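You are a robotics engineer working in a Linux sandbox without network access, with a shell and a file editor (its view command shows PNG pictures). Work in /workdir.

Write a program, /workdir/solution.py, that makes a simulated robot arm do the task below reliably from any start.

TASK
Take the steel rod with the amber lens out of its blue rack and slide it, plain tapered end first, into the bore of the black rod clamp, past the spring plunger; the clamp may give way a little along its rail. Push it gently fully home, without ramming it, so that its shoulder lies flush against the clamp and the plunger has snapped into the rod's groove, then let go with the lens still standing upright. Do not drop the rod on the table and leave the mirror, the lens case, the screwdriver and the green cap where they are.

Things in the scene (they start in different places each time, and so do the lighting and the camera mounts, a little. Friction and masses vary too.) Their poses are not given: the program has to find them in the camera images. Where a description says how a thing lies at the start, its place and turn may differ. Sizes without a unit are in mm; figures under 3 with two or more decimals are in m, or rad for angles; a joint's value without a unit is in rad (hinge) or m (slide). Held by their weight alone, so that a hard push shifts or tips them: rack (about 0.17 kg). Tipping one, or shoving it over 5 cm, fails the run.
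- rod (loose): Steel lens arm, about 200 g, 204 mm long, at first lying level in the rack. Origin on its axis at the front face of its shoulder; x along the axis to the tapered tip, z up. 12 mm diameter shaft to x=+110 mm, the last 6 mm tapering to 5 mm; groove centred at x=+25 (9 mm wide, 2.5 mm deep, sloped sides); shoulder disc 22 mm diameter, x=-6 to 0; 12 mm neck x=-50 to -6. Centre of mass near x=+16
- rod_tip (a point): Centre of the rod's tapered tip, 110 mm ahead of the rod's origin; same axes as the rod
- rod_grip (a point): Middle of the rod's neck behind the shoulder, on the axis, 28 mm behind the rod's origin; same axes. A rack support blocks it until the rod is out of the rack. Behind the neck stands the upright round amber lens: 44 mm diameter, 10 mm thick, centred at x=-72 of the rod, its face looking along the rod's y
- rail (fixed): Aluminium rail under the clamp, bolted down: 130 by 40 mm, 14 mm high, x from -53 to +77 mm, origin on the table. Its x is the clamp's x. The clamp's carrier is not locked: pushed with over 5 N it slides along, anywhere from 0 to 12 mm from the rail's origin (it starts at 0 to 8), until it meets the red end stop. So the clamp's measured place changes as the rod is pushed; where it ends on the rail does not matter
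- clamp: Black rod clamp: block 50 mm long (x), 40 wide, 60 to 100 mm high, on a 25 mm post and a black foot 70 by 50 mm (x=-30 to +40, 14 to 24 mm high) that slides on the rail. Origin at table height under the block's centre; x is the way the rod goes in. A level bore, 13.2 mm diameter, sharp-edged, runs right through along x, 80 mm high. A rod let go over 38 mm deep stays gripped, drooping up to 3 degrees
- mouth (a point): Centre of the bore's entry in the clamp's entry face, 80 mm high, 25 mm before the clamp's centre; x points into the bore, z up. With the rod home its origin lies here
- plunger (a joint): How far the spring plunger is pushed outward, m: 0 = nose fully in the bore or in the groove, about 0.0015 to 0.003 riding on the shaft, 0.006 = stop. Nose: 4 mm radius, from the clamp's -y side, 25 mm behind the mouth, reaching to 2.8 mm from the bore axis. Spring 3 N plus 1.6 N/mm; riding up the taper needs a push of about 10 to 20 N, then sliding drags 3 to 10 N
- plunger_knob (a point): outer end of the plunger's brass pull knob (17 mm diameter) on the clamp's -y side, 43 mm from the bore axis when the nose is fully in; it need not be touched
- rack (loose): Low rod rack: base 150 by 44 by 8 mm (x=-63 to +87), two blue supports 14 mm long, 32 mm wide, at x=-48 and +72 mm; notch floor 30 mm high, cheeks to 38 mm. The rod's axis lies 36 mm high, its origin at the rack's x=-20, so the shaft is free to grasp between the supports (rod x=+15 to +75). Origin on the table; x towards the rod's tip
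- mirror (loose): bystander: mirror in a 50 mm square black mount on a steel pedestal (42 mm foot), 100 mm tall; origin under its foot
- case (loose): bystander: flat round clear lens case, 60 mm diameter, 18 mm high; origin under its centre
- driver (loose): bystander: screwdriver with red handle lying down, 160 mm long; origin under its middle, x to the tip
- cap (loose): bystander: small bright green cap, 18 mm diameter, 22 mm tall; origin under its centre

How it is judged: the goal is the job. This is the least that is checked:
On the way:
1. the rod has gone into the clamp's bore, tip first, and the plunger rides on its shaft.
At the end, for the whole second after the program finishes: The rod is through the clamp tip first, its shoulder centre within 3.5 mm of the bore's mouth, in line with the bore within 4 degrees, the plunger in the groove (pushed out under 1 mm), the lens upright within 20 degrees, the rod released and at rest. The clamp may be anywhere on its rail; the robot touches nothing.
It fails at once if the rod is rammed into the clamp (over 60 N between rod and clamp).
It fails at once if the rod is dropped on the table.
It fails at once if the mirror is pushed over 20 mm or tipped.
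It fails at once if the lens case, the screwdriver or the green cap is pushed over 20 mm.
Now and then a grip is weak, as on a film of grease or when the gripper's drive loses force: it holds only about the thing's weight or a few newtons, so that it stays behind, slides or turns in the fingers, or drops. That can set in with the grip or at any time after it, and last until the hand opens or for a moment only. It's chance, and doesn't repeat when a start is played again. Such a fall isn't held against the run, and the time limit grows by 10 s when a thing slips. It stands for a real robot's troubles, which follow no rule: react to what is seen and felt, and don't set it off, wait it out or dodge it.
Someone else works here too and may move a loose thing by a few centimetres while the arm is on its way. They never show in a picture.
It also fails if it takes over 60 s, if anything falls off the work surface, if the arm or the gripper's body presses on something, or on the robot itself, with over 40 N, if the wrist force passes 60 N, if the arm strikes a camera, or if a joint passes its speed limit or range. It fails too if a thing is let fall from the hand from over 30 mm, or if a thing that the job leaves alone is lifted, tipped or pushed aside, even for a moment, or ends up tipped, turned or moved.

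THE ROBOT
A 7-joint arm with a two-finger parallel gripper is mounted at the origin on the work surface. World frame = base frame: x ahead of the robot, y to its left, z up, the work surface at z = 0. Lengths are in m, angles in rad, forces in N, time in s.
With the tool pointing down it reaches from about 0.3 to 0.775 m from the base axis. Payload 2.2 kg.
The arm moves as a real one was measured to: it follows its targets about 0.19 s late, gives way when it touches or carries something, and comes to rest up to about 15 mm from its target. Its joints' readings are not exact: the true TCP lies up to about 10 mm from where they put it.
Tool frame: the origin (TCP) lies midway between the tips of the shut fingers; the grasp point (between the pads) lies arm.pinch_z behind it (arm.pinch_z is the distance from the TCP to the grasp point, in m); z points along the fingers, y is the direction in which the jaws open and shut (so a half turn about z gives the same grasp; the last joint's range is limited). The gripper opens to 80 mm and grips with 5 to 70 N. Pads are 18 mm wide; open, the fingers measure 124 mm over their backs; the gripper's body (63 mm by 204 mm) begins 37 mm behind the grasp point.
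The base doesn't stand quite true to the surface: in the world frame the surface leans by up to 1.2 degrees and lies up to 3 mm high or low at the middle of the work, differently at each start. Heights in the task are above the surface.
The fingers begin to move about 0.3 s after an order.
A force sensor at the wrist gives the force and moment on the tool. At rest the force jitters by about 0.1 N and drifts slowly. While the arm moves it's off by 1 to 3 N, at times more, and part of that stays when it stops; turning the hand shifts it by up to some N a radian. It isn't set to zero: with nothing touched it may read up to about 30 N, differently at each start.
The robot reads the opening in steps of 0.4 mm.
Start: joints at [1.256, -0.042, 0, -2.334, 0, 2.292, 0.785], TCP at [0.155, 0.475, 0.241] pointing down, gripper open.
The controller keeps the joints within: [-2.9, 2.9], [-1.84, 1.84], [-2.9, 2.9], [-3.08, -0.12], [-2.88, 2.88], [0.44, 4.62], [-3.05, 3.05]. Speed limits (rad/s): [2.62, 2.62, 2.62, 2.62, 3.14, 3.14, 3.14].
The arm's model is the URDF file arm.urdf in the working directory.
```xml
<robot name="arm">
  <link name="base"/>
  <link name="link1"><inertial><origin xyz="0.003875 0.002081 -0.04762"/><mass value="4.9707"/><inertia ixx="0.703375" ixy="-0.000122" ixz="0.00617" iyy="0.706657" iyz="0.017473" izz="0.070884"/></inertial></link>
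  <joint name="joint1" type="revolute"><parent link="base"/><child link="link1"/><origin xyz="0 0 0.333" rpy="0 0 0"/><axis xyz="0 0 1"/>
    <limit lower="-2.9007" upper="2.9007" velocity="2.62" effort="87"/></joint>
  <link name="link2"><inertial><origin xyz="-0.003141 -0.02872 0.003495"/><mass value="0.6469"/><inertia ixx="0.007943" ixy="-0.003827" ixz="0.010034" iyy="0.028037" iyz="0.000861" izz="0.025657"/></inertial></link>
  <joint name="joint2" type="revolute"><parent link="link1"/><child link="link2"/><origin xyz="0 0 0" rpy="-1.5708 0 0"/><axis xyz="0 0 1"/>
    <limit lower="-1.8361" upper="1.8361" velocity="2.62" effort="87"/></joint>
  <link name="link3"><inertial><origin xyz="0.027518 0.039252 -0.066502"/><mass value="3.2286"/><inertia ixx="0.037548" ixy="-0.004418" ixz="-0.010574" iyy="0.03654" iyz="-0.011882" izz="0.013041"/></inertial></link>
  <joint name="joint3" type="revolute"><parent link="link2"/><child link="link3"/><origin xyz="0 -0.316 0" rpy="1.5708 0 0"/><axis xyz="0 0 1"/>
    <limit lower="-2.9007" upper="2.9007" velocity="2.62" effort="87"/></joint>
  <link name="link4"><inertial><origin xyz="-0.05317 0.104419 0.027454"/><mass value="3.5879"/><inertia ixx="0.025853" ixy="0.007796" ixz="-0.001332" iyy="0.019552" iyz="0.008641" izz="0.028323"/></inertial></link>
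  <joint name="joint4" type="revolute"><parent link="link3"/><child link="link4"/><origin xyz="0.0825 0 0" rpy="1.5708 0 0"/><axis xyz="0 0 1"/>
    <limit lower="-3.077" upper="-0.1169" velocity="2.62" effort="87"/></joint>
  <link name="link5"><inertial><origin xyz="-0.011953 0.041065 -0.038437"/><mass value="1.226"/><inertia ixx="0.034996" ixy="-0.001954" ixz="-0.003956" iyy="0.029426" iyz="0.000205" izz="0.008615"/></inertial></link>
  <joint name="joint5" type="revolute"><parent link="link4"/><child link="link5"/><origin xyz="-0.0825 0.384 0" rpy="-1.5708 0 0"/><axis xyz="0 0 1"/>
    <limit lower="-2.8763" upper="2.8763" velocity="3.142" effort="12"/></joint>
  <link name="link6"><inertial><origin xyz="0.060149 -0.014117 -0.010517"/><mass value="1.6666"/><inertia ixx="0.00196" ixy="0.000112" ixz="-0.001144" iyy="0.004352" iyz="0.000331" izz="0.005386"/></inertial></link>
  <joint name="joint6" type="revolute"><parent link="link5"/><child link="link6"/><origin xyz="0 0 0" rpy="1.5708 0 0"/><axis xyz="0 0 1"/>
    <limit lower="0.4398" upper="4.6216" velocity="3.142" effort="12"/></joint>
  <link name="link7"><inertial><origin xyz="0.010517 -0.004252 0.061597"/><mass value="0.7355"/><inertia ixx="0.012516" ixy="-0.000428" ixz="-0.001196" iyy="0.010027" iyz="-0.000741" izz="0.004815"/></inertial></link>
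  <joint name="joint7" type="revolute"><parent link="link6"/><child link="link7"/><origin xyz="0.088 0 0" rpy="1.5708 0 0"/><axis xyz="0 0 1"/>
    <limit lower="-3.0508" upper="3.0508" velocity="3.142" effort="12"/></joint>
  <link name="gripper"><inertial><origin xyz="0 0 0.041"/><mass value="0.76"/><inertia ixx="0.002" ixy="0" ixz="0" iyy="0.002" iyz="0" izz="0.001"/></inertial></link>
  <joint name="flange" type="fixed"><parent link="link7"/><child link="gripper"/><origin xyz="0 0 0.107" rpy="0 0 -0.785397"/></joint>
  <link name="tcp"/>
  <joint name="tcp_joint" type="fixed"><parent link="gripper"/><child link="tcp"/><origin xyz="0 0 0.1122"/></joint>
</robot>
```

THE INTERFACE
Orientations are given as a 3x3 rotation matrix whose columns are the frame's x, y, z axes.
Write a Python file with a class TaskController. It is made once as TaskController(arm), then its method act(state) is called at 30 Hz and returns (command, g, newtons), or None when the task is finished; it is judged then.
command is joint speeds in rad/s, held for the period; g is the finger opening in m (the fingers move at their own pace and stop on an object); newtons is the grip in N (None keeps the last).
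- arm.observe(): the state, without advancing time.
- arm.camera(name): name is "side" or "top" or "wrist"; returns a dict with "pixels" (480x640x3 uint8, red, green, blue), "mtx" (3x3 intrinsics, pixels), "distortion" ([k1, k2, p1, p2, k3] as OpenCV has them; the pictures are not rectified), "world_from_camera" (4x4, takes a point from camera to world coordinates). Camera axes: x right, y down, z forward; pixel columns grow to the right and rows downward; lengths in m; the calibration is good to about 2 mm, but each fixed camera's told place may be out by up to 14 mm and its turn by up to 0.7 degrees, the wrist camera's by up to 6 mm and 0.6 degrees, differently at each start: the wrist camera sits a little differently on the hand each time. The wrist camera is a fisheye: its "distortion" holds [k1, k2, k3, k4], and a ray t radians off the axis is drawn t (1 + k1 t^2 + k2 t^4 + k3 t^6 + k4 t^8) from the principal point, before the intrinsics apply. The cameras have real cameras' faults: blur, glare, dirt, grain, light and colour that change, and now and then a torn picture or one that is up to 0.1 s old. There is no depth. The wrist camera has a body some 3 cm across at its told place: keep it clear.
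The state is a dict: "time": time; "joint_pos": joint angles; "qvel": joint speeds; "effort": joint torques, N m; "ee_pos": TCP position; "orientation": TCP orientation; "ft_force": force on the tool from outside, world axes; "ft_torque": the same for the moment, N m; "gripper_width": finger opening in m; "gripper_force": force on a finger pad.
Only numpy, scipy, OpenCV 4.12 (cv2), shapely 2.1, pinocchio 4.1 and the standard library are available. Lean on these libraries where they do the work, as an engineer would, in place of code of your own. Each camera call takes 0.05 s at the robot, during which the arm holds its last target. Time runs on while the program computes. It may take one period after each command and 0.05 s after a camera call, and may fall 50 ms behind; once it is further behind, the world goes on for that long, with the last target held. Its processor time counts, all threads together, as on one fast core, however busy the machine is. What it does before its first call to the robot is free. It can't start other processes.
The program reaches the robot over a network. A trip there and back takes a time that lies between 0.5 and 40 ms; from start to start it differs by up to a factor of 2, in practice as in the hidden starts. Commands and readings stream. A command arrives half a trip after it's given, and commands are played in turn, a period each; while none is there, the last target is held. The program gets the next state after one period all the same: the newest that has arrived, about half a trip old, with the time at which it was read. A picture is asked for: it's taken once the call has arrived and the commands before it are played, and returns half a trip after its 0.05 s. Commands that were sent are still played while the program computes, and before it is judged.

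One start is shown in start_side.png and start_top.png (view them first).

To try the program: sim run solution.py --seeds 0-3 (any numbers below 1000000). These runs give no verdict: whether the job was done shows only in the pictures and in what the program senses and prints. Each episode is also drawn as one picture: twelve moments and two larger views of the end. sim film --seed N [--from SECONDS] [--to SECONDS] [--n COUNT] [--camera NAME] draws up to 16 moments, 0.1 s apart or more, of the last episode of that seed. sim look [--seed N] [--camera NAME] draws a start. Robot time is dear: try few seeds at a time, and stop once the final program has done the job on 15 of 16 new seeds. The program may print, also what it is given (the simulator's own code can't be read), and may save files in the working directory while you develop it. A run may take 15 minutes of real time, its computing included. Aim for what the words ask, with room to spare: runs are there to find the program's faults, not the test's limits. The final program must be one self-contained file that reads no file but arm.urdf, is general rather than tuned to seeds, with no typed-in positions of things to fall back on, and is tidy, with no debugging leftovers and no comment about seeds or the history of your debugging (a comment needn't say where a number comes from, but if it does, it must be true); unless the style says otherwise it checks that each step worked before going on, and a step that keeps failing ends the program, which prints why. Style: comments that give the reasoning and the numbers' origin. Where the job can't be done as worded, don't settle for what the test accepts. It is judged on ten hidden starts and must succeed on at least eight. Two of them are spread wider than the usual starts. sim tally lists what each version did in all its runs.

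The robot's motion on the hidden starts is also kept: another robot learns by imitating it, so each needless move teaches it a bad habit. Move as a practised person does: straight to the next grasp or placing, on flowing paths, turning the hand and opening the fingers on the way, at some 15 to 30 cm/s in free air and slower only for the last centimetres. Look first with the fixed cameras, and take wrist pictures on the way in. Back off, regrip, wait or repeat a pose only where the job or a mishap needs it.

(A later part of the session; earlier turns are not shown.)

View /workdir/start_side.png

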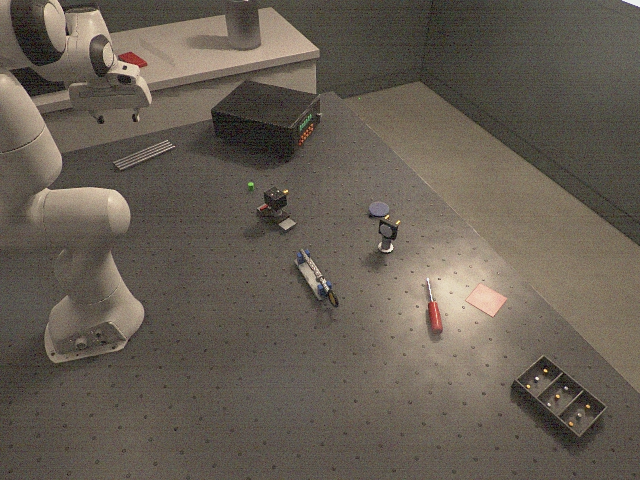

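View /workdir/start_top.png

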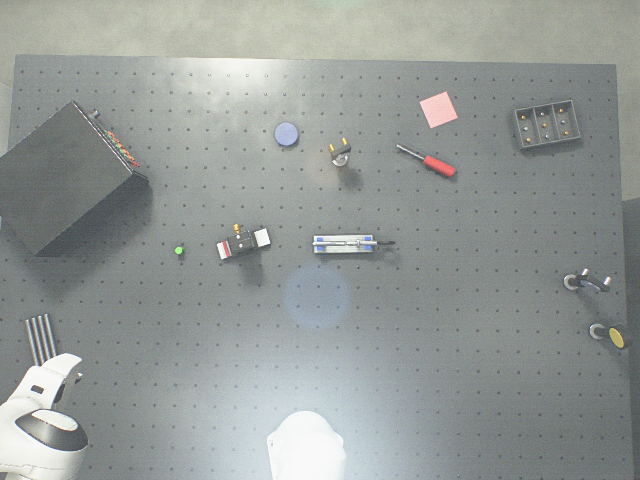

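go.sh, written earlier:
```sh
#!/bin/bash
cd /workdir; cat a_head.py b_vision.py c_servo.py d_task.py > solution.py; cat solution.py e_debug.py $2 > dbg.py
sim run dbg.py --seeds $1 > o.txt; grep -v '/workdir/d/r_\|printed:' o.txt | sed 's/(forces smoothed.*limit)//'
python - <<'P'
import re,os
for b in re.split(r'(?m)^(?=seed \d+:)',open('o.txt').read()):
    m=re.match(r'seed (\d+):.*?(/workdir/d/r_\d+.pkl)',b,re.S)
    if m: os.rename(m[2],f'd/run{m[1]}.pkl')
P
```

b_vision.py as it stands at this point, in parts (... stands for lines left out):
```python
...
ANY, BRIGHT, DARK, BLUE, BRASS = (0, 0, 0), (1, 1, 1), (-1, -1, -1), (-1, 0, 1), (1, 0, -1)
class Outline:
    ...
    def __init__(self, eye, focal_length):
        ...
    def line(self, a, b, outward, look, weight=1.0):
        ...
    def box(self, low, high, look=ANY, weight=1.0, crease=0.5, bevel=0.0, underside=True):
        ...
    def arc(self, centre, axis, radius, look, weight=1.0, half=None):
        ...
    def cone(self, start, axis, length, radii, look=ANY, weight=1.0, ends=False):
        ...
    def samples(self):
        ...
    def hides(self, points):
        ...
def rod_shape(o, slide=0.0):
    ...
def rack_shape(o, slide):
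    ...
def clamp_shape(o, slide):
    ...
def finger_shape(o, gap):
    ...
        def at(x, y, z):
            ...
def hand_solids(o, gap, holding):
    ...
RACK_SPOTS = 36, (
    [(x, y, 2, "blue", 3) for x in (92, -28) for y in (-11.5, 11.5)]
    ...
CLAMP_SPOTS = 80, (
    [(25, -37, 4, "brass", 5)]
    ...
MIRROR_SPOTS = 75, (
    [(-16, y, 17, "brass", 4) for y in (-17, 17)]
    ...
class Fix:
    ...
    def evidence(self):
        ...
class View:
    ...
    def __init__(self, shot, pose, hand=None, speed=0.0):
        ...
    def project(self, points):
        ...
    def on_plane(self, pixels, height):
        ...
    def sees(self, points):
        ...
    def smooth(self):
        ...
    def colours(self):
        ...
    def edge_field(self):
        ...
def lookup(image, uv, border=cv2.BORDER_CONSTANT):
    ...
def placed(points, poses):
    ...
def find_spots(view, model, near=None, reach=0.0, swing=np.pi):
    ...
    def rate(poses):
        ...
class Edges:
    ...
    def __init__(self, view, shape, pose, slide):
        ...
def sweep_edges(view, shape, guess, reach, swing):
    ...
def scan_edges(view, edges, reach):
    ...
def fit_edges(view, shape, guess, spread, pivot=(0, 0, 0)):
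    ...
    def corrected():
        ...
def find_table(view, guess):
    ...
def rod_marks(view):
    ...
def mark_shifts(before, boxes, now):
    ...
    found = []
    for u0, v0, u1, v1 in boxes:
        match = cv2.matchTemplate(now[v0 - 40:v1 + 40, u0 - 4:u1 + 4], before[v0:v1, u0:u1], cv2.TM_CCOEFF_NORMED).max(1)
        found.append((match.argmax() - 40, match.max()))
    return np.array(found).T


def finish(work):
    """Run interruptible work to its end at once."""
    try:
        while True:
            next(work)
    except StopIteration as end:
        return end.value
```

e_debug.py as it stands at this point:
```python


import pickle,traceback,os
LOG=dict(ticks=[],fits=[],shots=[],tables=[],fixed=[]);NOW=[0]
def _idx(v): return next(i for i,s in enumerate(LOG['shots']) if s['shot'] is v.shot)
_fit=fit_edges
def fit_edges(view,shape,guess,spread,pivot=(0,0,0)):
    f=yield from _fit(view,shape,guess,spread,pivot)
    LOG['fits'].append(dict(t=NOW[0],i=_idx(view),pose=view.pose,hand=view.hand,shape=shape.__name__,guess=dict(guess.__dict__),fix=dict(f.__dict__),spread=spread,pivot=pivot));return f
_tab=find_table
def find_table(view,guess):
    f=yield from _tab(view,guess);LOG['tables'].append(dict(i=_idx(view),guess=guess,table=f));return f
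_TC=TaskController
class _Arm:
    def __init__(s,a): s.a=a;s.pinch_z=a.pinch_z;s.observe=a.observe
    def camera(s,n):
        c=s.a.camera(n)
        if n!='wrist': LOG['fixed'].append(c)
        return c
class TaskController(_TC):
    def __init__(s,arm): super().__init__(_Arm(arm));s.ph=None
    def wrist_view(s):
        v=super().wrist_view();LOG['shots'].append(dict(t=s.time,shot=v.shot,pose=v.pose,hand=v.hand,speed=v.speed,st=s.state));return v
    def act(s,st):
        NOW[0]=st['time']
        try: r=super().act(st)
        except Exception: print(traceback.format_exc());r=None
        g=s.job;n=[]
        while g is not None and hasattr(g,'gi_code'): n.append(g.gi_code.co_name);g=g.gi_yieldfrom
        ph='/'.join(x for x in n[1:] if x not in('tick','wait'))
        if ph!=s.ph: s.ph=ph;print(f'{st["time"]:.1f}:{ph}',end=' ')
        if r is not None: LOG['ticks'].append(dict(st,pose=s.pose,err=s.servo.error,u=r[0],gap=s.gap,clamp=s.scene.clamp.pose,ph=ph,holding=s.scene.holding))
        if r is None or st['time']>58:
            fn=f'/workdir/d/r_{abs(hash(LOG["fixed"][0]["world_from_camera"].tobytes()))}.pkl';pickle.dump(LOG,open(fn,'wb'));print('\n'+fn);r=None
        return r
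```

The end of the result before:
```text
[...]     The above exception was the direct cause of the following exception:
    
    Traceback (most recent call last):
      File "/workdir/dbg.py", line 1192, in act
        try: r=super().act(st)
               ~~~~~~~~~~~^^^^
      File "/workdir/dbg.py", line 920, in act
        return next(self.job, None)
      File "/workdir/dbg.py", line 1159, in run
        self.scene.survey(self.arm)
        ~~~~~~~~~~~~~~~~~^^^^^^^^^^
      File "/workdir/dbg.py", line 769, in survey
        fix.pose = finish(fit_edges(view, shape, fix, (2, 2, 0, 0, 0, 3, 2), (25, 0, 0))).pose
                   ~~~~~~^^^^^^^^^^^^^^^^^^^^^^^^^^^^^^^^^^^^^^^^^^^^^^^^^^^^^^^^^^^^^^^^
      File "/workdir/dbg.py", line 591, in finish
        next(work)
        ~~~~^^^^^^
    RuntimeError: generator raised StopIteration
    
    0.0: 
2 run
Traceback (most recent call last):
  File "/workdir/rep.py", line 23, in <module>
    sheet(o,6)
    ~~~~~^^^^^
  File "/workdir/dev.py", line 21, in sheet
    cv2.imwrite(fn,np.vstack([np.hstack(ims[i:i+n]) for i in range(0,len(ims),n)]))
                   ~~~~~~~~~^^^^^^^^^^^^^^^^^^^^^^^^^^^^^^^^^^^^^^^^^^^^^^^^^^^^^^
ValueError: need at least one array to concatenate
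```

```bash
cd /workdir; wc -l [a-d]_*.py; grep -c "def finish" b_vision.py; grep -n "^def \|^class " b_vision.py | head -50; sed -i "s/^def _idx(v): return next(i for i,s in enumerate(LOG\['shots'\]) if s\['shot'\] is v.shot)/def _idx(v): return next((i for i,s in enumerate(LOG['shots']) if s['shot'] is v.shot),-1)/" e_debug.py; ./go.sh 1-2; python rep.py 1
```

View /workdir/p.png

View /workdir/m.png

```text
   67 a_head.py
  528 b_vision.py
  119 c_servo.py
  452 d_task.py
 1166 total
1
7:class Outline:
104:def rod_shape(o, slide=0.0):
116:def rack_shape(o, slide):
128:def clamp_shape(o, slide):
143:def finger_shape(o, gap):
160:def hand_solids(o, gap, holding):
198:class Fix:
212:class View:
274:def lookup(image, uv, border=cv2.BORDER_CONSTANT):
278:def placed(points, poses):
285:def find_spots(view, model, near=None, reach=0.0, swing=np.pi):
333:class Edges:
356:def sweep_edges(view, shape, guess, reach, swing):
377:def scan_edges(view, edges, reach):
397:def fit_edges(view, shape, guess, spread, pivot=(0, 0, 0)):
443:def find_table(view, guess):
499:def rod_marks(view):
511:def mark_shifts(before, boxes, now):
520:def finish(work):
seed 1: ran (14.68 s, 0.7 s of it while the program computed)
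  peaks : {'wrist_N': 5.42, 'joint_speed': 0.27}
    0.0:pick/travel 4.3:pick/close 4.9:insert/travel 6.7:insert/push 8.8:insert/let_go 9.2:seat/travel 9.7:seat/close 10.3:seat/push short of home by -0.0170143782151101
    12.2:seat/let_go 12.5:seat/travel 13.2:seat/look depth 0.10989947326429905
    13.4: 
seed 2: ran (15.54 s, 0.35 s of it while the program computed)
  peaks : {'wrist_N': 21.38, 'joint_speed': 0.31}
    0.0:pick/travel 4.4:pick/close 5.0:pick 5.2:insert/travel 7.8:insert/push 9.9:insert/let_go 10.3:seat/travel 10.8:seat/close 11.4:seat/push short of home by -0.0028911688501946087
    13.0:seat/let_go 13.4:seat/travel 14.0:seat/look depth 0.11084487095646352
    14.2: 
seed 1 drawn, picture: /workdir/pics/film_20_1.png
seed 2 drawn, picture: /workdir/pics/film_20_2.png
2 run
#0 t=0.00 v=0.002 z=0.334 table [(array([-20.26, -21.81,  11.46]), array([ 0.7 , -0.65]))]
     fingers [-1.45 -3.32 -0.12] 0.63
#1 t=0.87 v=0.001 z=0.333 table [(array([-0.02, -0.04, -0.07]), array([ 0.7 , -0.66]))]
     fingers [ 0.02 -0.03 -0.22] 0.61
#2 t=1.15 v=0.131 z=0.331 table [(array([ 0.1 , -0.44, -0.34]), array([ 0.69, -0.61]))]
     fingers [ 0.01  0.08 -0.11] 0.6
#3 t=1.43 v=0.263 z=0.323 table [(array([-0.  , -1.69,  1.6 ]), array([ 0.84, -0.65]))]
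     fingers [-0.18  0.02  0.1 ] 0.65
#4 t=1.69 v=0.263 z=0.316 table [(array([-0.64, -2.1 ,  2.57]), array([ 0.88, -0.98]))]
     fingers [-0.1   0.02  0.06] 0.63
#5 t=1.98 v=0.269 z=0.310 table [(array([-3.05,  0.87, -0.38]), array([ 0.51, -0.21]))]
#6 t=2.26 v=0.259 z=0.303 table [(array([-1.4 , -1.78, -0.41]), array([0.42, 0.02]))]
     clamp p=[530.77 170.91  85.16] yaw=108.7 n=[ 0.65 -0.5 ] sl=-2.7 sc=0.21/119 @2.34
     clamp p=[536.97 156.53  85.26] yaw=109.1 n=[ 0.66 -0.49] sl=0.0 sc=0.33/115 @2.44
#7 t=2.54 v=0.264 z=0.296 table [(array([ 1.24, -5.03, -0.53]), array([ 0.44, -0.26]))]
     clamp p=[537.56 152.89  84.83] yaw=108.9 n=[ 0.62 -0.46] sl=-2.4 sc=0.43/131 @2.62
     clamp p=[537.14 153.72  84.82] yaw=109.0 n=[ 0.63 -0.45] sl=-3.0 sc=0.39/133 @2.73
#8 t=2.83 v=0.276 z=0.285 table [(array([-1.56, -2.52,  2.23]), array([0.57, 0.03]))]
     clamp p=[537.24 150.1   86.16] yaw=109.3 n=[ 0.61 -0.38] sl=0.8 sc=0.28/168 @2.91
     clamp p=[537.57 149.68  86.18] yaw=109.6 n=[ 0.62 -0.36] sl=0.9 sc=0.29/166 @3.01
#9 t=3.11 v=0.269 z=0.271 table [(array([ 1.44, -5.93,  2.19]), array([ 0.76, -0.91]))]
     rack p=[543.01 -83.57  41.54] yaw=83.2 n=[ 0.63 -0.47] sl=-0.2 sc=0.24/128 @3.19
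     rack p=[543.7  -83.71  41.72] yaw=83.5 n=[ 0.64 -0.46] sl=-0.6 sc=0.23/119 @3.29
#10 t=3.39 v=0.274 z=0.246 table [None]
     rack p=[525.83 -85.18  40.92] yaw=83.3 n=[-0.06  0.2 ] sl=0.2 sc=0.19/215 @3.48
     rack p=[544.39 -92.05  40.95] yaw=84.2 n=[-0.08  0.16] sl=-0.2 sc=0.20/206 @3.58
#11 t=3.67 v=0.201 z=0.196 table [(array([-3.94, -2.61, -2.06]), array([0.38, 0.79]))]
     rack p=[545.03 -91.22  40.61] yaw=82.9 n=[ 0.58 -0.2 ] sl=-0.6 sc=0.37/260 @3.76
     rack p=[545.   -91.04  40.6 ] yaw=82.8 n=[ 0.57 -0.22] sl=-0.7 sc=0.37/249 @3.86
#12 t=3.96 v=0.107 z=0.156 table [(array([-1.91, -1.14, -0.67]), array([0.35, 0.83]))]
     rack p=[543.74 -91.39  40.62] yaw=83.2 n=[0.49 0.19] sl=-1.3 sc=0.34/300 @4.05
     rack p=[543.69 -91.4   40.62] yaw=83.1 n=[0.5  0.19] sl=-1.5 sc=0.34/300 @4.15
#13 t=4.22 v=0.060 z=0.136 table [(array([-0.85, -0.32, -0.18]), array([0.33, 0.64]))]
     rack p=[543.51 -90.97  40.85] yaw=83.1 n=[0.41 0.43] sl=-0.1 sc=0.49/265 @4.30
     rack p=[543.53 -90.94  40.88] yaw=83.2 n=[0.4  0.44] sl=-0.4 sc=0.48/266 @4.40
#14 t=4.50 v=0.011 z=0.121 table [(array([-0.05,  0.04,  0.06]), array([0.36, 0.63]))]
     rack p=[543.42 -90.87  41.11] yaw=83.2 n=[0.38 0.57] sl=0.1 sc=0.57/237 @4.58
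#15 t=4.78 v=0.001 z=0.121 table [(array([-0.06,  0.07,  0.05]), array([0.37, 0.61]))]
     rack p=[543.46 -90.8   41.21] yaw=83.3 n=[0.38 0.6 ] sl=0.1 sc=0.54/220 @4.87
#16 t=5.07 v=0.013 z=0.121 table [(array([ 0.07, -0.06,  0.06]), array([0.34, 0.55]))]
     held tip [ 95.25  -0.64 -10.59] [-0.22  0.38] 0.63/86
#17 t=5.35 v=0.160 z=0.141 table [(array([-0.03,  0.1 ,  0.37]), array([0.3 , 0.22]))]
     held tip [ 95.46  -0.67 -10.6 ] [-0.2   0.38] 0.74/86
#18 t=5.63 v=0.208 z=0.166 table [(array([ 1.21, -0.26,  0.52]), array([-0.01,  0.76]))]
     held tip [ 95.68  -0.58 -10.58] [-0.12  0.38] 0.61/86
#19 t=5.92 v=0.100 z=0.166 table [(array([1.81, 0.01, 0.36]), array([0.09, 0.59]))]
     held tip [ 95.94  -0.66 -10.56] [-0.21  0.39] 0.70/88
#20 t=6.20 v=0.038 z=0.164 table [(array([1.2 , 0.24, 0.24]), array([0.18, 0.48]))]
     clamp p=[534.15 148.49  84.1 ] yaw=109.5 n=[0.19 0.51] sl=-2.7 sc=0.40/88 @6.29
     clamp p=[534.   148.53  84.09] yaw=109.4 n=[0.19 0.51] sl=-2.8 sc=0.40/88 @6.39
     held tip [ 96.13  -0.66 -10.54] [-0.23  0.4 ] 0.65/88
#21 t=6.46 v=0.008 z=0.164 table [(array([0.39, 0.09, 0.18]), array([0.21, 0.43]))]
     clamp p=[534.33 148.31  84.22] yaw=109.4 n=[0.2  0.45] sl=-2.5 sc=0.45/101 @6.54
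     clamp p=[534.33 148.31  84.22] yaw=109.4 n=[0.2  0.45] sl=-2.5 sc=0.45/101 @6.64
     held tip [ 96.03  -0.71 -10.52] [-0.3  0.4] 0.64/88
#22 t=9.24 v=0.002 z=0.166 table [(array([1.73, 1.57, 0.86]), array([0.17, 0.35]))]
     clamp p=[533.68 155.61  85.16] yaw=108.8 n=[0.18 0.38] sl=-9.7 sc=0.36/210 @9.32
     clamp p=[535.72 149.21  85.06] yaw=108.5 n=[0.18 0.39] sl=-11.8 sc=0.49/224 @9.43
     seated p=[548.16 112.36  83.75] yaw=108.9 n=[ 0.67 -1.07] sl=42.9 sc=0.60/39 @9.46
#23 t=9.53 v=0.124 z=0.166 table [(array([ 0.09, -0.23, -0.15]), array([0.21, 0.35]))]
     clamp p=[535.83 148.65  85.02] yaw=108.6 n=[0.19 0.37] sl=-13.0 sc=0.30/207 @9.61
     clamp p=[536.44 146.81  85.  ] yaw=108.6 n=[0.19 0.37] sl=-12.6 sc=0.32/207 @9.71
     seated p=[547.54 113.96  83.22] yaw=108.8 n=[ 0.64 -0.97] sl=38.9 sc=0.46/76 @9.74
#24 t=9.81 v=0.029 z=0.167 table [(array([-0.61, -0.36, -0.27]), array([0.21, 0.35]))]
     clamp p=[535.6  148.31  84.87] yaw=108.9 n=[0.2  0.36] sl=-13.3 sc=0.36/242 @9.89
     clamp p=[535.6  148.31  84.87] yaw=108.9 n=[0.2  0.36] sl=-13.3 sc=0.36/242 @9.99
     seated p=[547.7  111.9   82.99] yaw=108.8 n=[ 0.66 -0.99] sl=37.0 sc=0.55/118 @10.03
#25 t=10.09 v=0.004 z=0.166 table [(array([-0.08, -0.14, -0.03]), array([0.19, 0.39]))]
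     clamp p=[535.22 148.79  84.84] yaw=108.7 n=[0.2  0.37] sl=-8.4 sc=0.41/250 @10.18
     clamp p=[535.22 148.79  84.84] yaw=108.7 n=[0.2  0.37] sl=-8.4 sc=0.41/250 @10.28
#26 t=12.61 v=0.002 z=0.167 table [(array([1.03, 1.06, 0.58]), array([0.17, 0.35]))]
     clamp p=[533.86 155.73  85.14] yaw=108.5 n=[0.18 0.36] sl=-9.5 sc=0.46/224 @12.69
     clamp p=[533.87 155.8   85.19] yaw=108.6 n=[0.18 0.36] sl=-9.5 sc=0.46/226 @12.79
     seated p=[533.53 156.21  84.36] yaw=108.8 n=[0.15 0.44] sl=0.0 sc=0.56/89 @12.82
#27 t=12.89 v=0.121 z=0.180 table [(array([0.35, 0.07, 0.57]), array([0.27, 0.06]))]
     clamp p=[534.25 155.76  85.25] yaw=108.7 n=[0.2  0.25] sl=-9.1 sc=0.33/222 @12.97
     clamp p=[534.25 155.76  85.25] yaw=108.7 n=[0.2  0.25] sl=-9.1 sc=0.33/222 @13.07
     seated p=[533.81 156.6   84.7 ] yaw=109.3 n=[0.21 0.26] sl=-0.5 sc=0.56/107 @13.11
#28 t=13.18 v=0.089 z=0.218 table [(array([ 0.15, -0.38, -0.03]), array([0.26, 0.09]))]
#29 t=13.26 v=0.050 z=0.224 table [(array([ 0.06, -0.15, -0.13]), array([0.22, 0.19]))]
     clamp p=[534.39 155.38  85.09] yaw=108.7 n=[0.23 0.19] sl=-9.1 sc=0.57/211 @13.35
     seated p=[534.32 155.25  84.36] yaw=109.2 n=[0.23 0.17] sl=-1.0 sc=0.53/118 @13.38
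```

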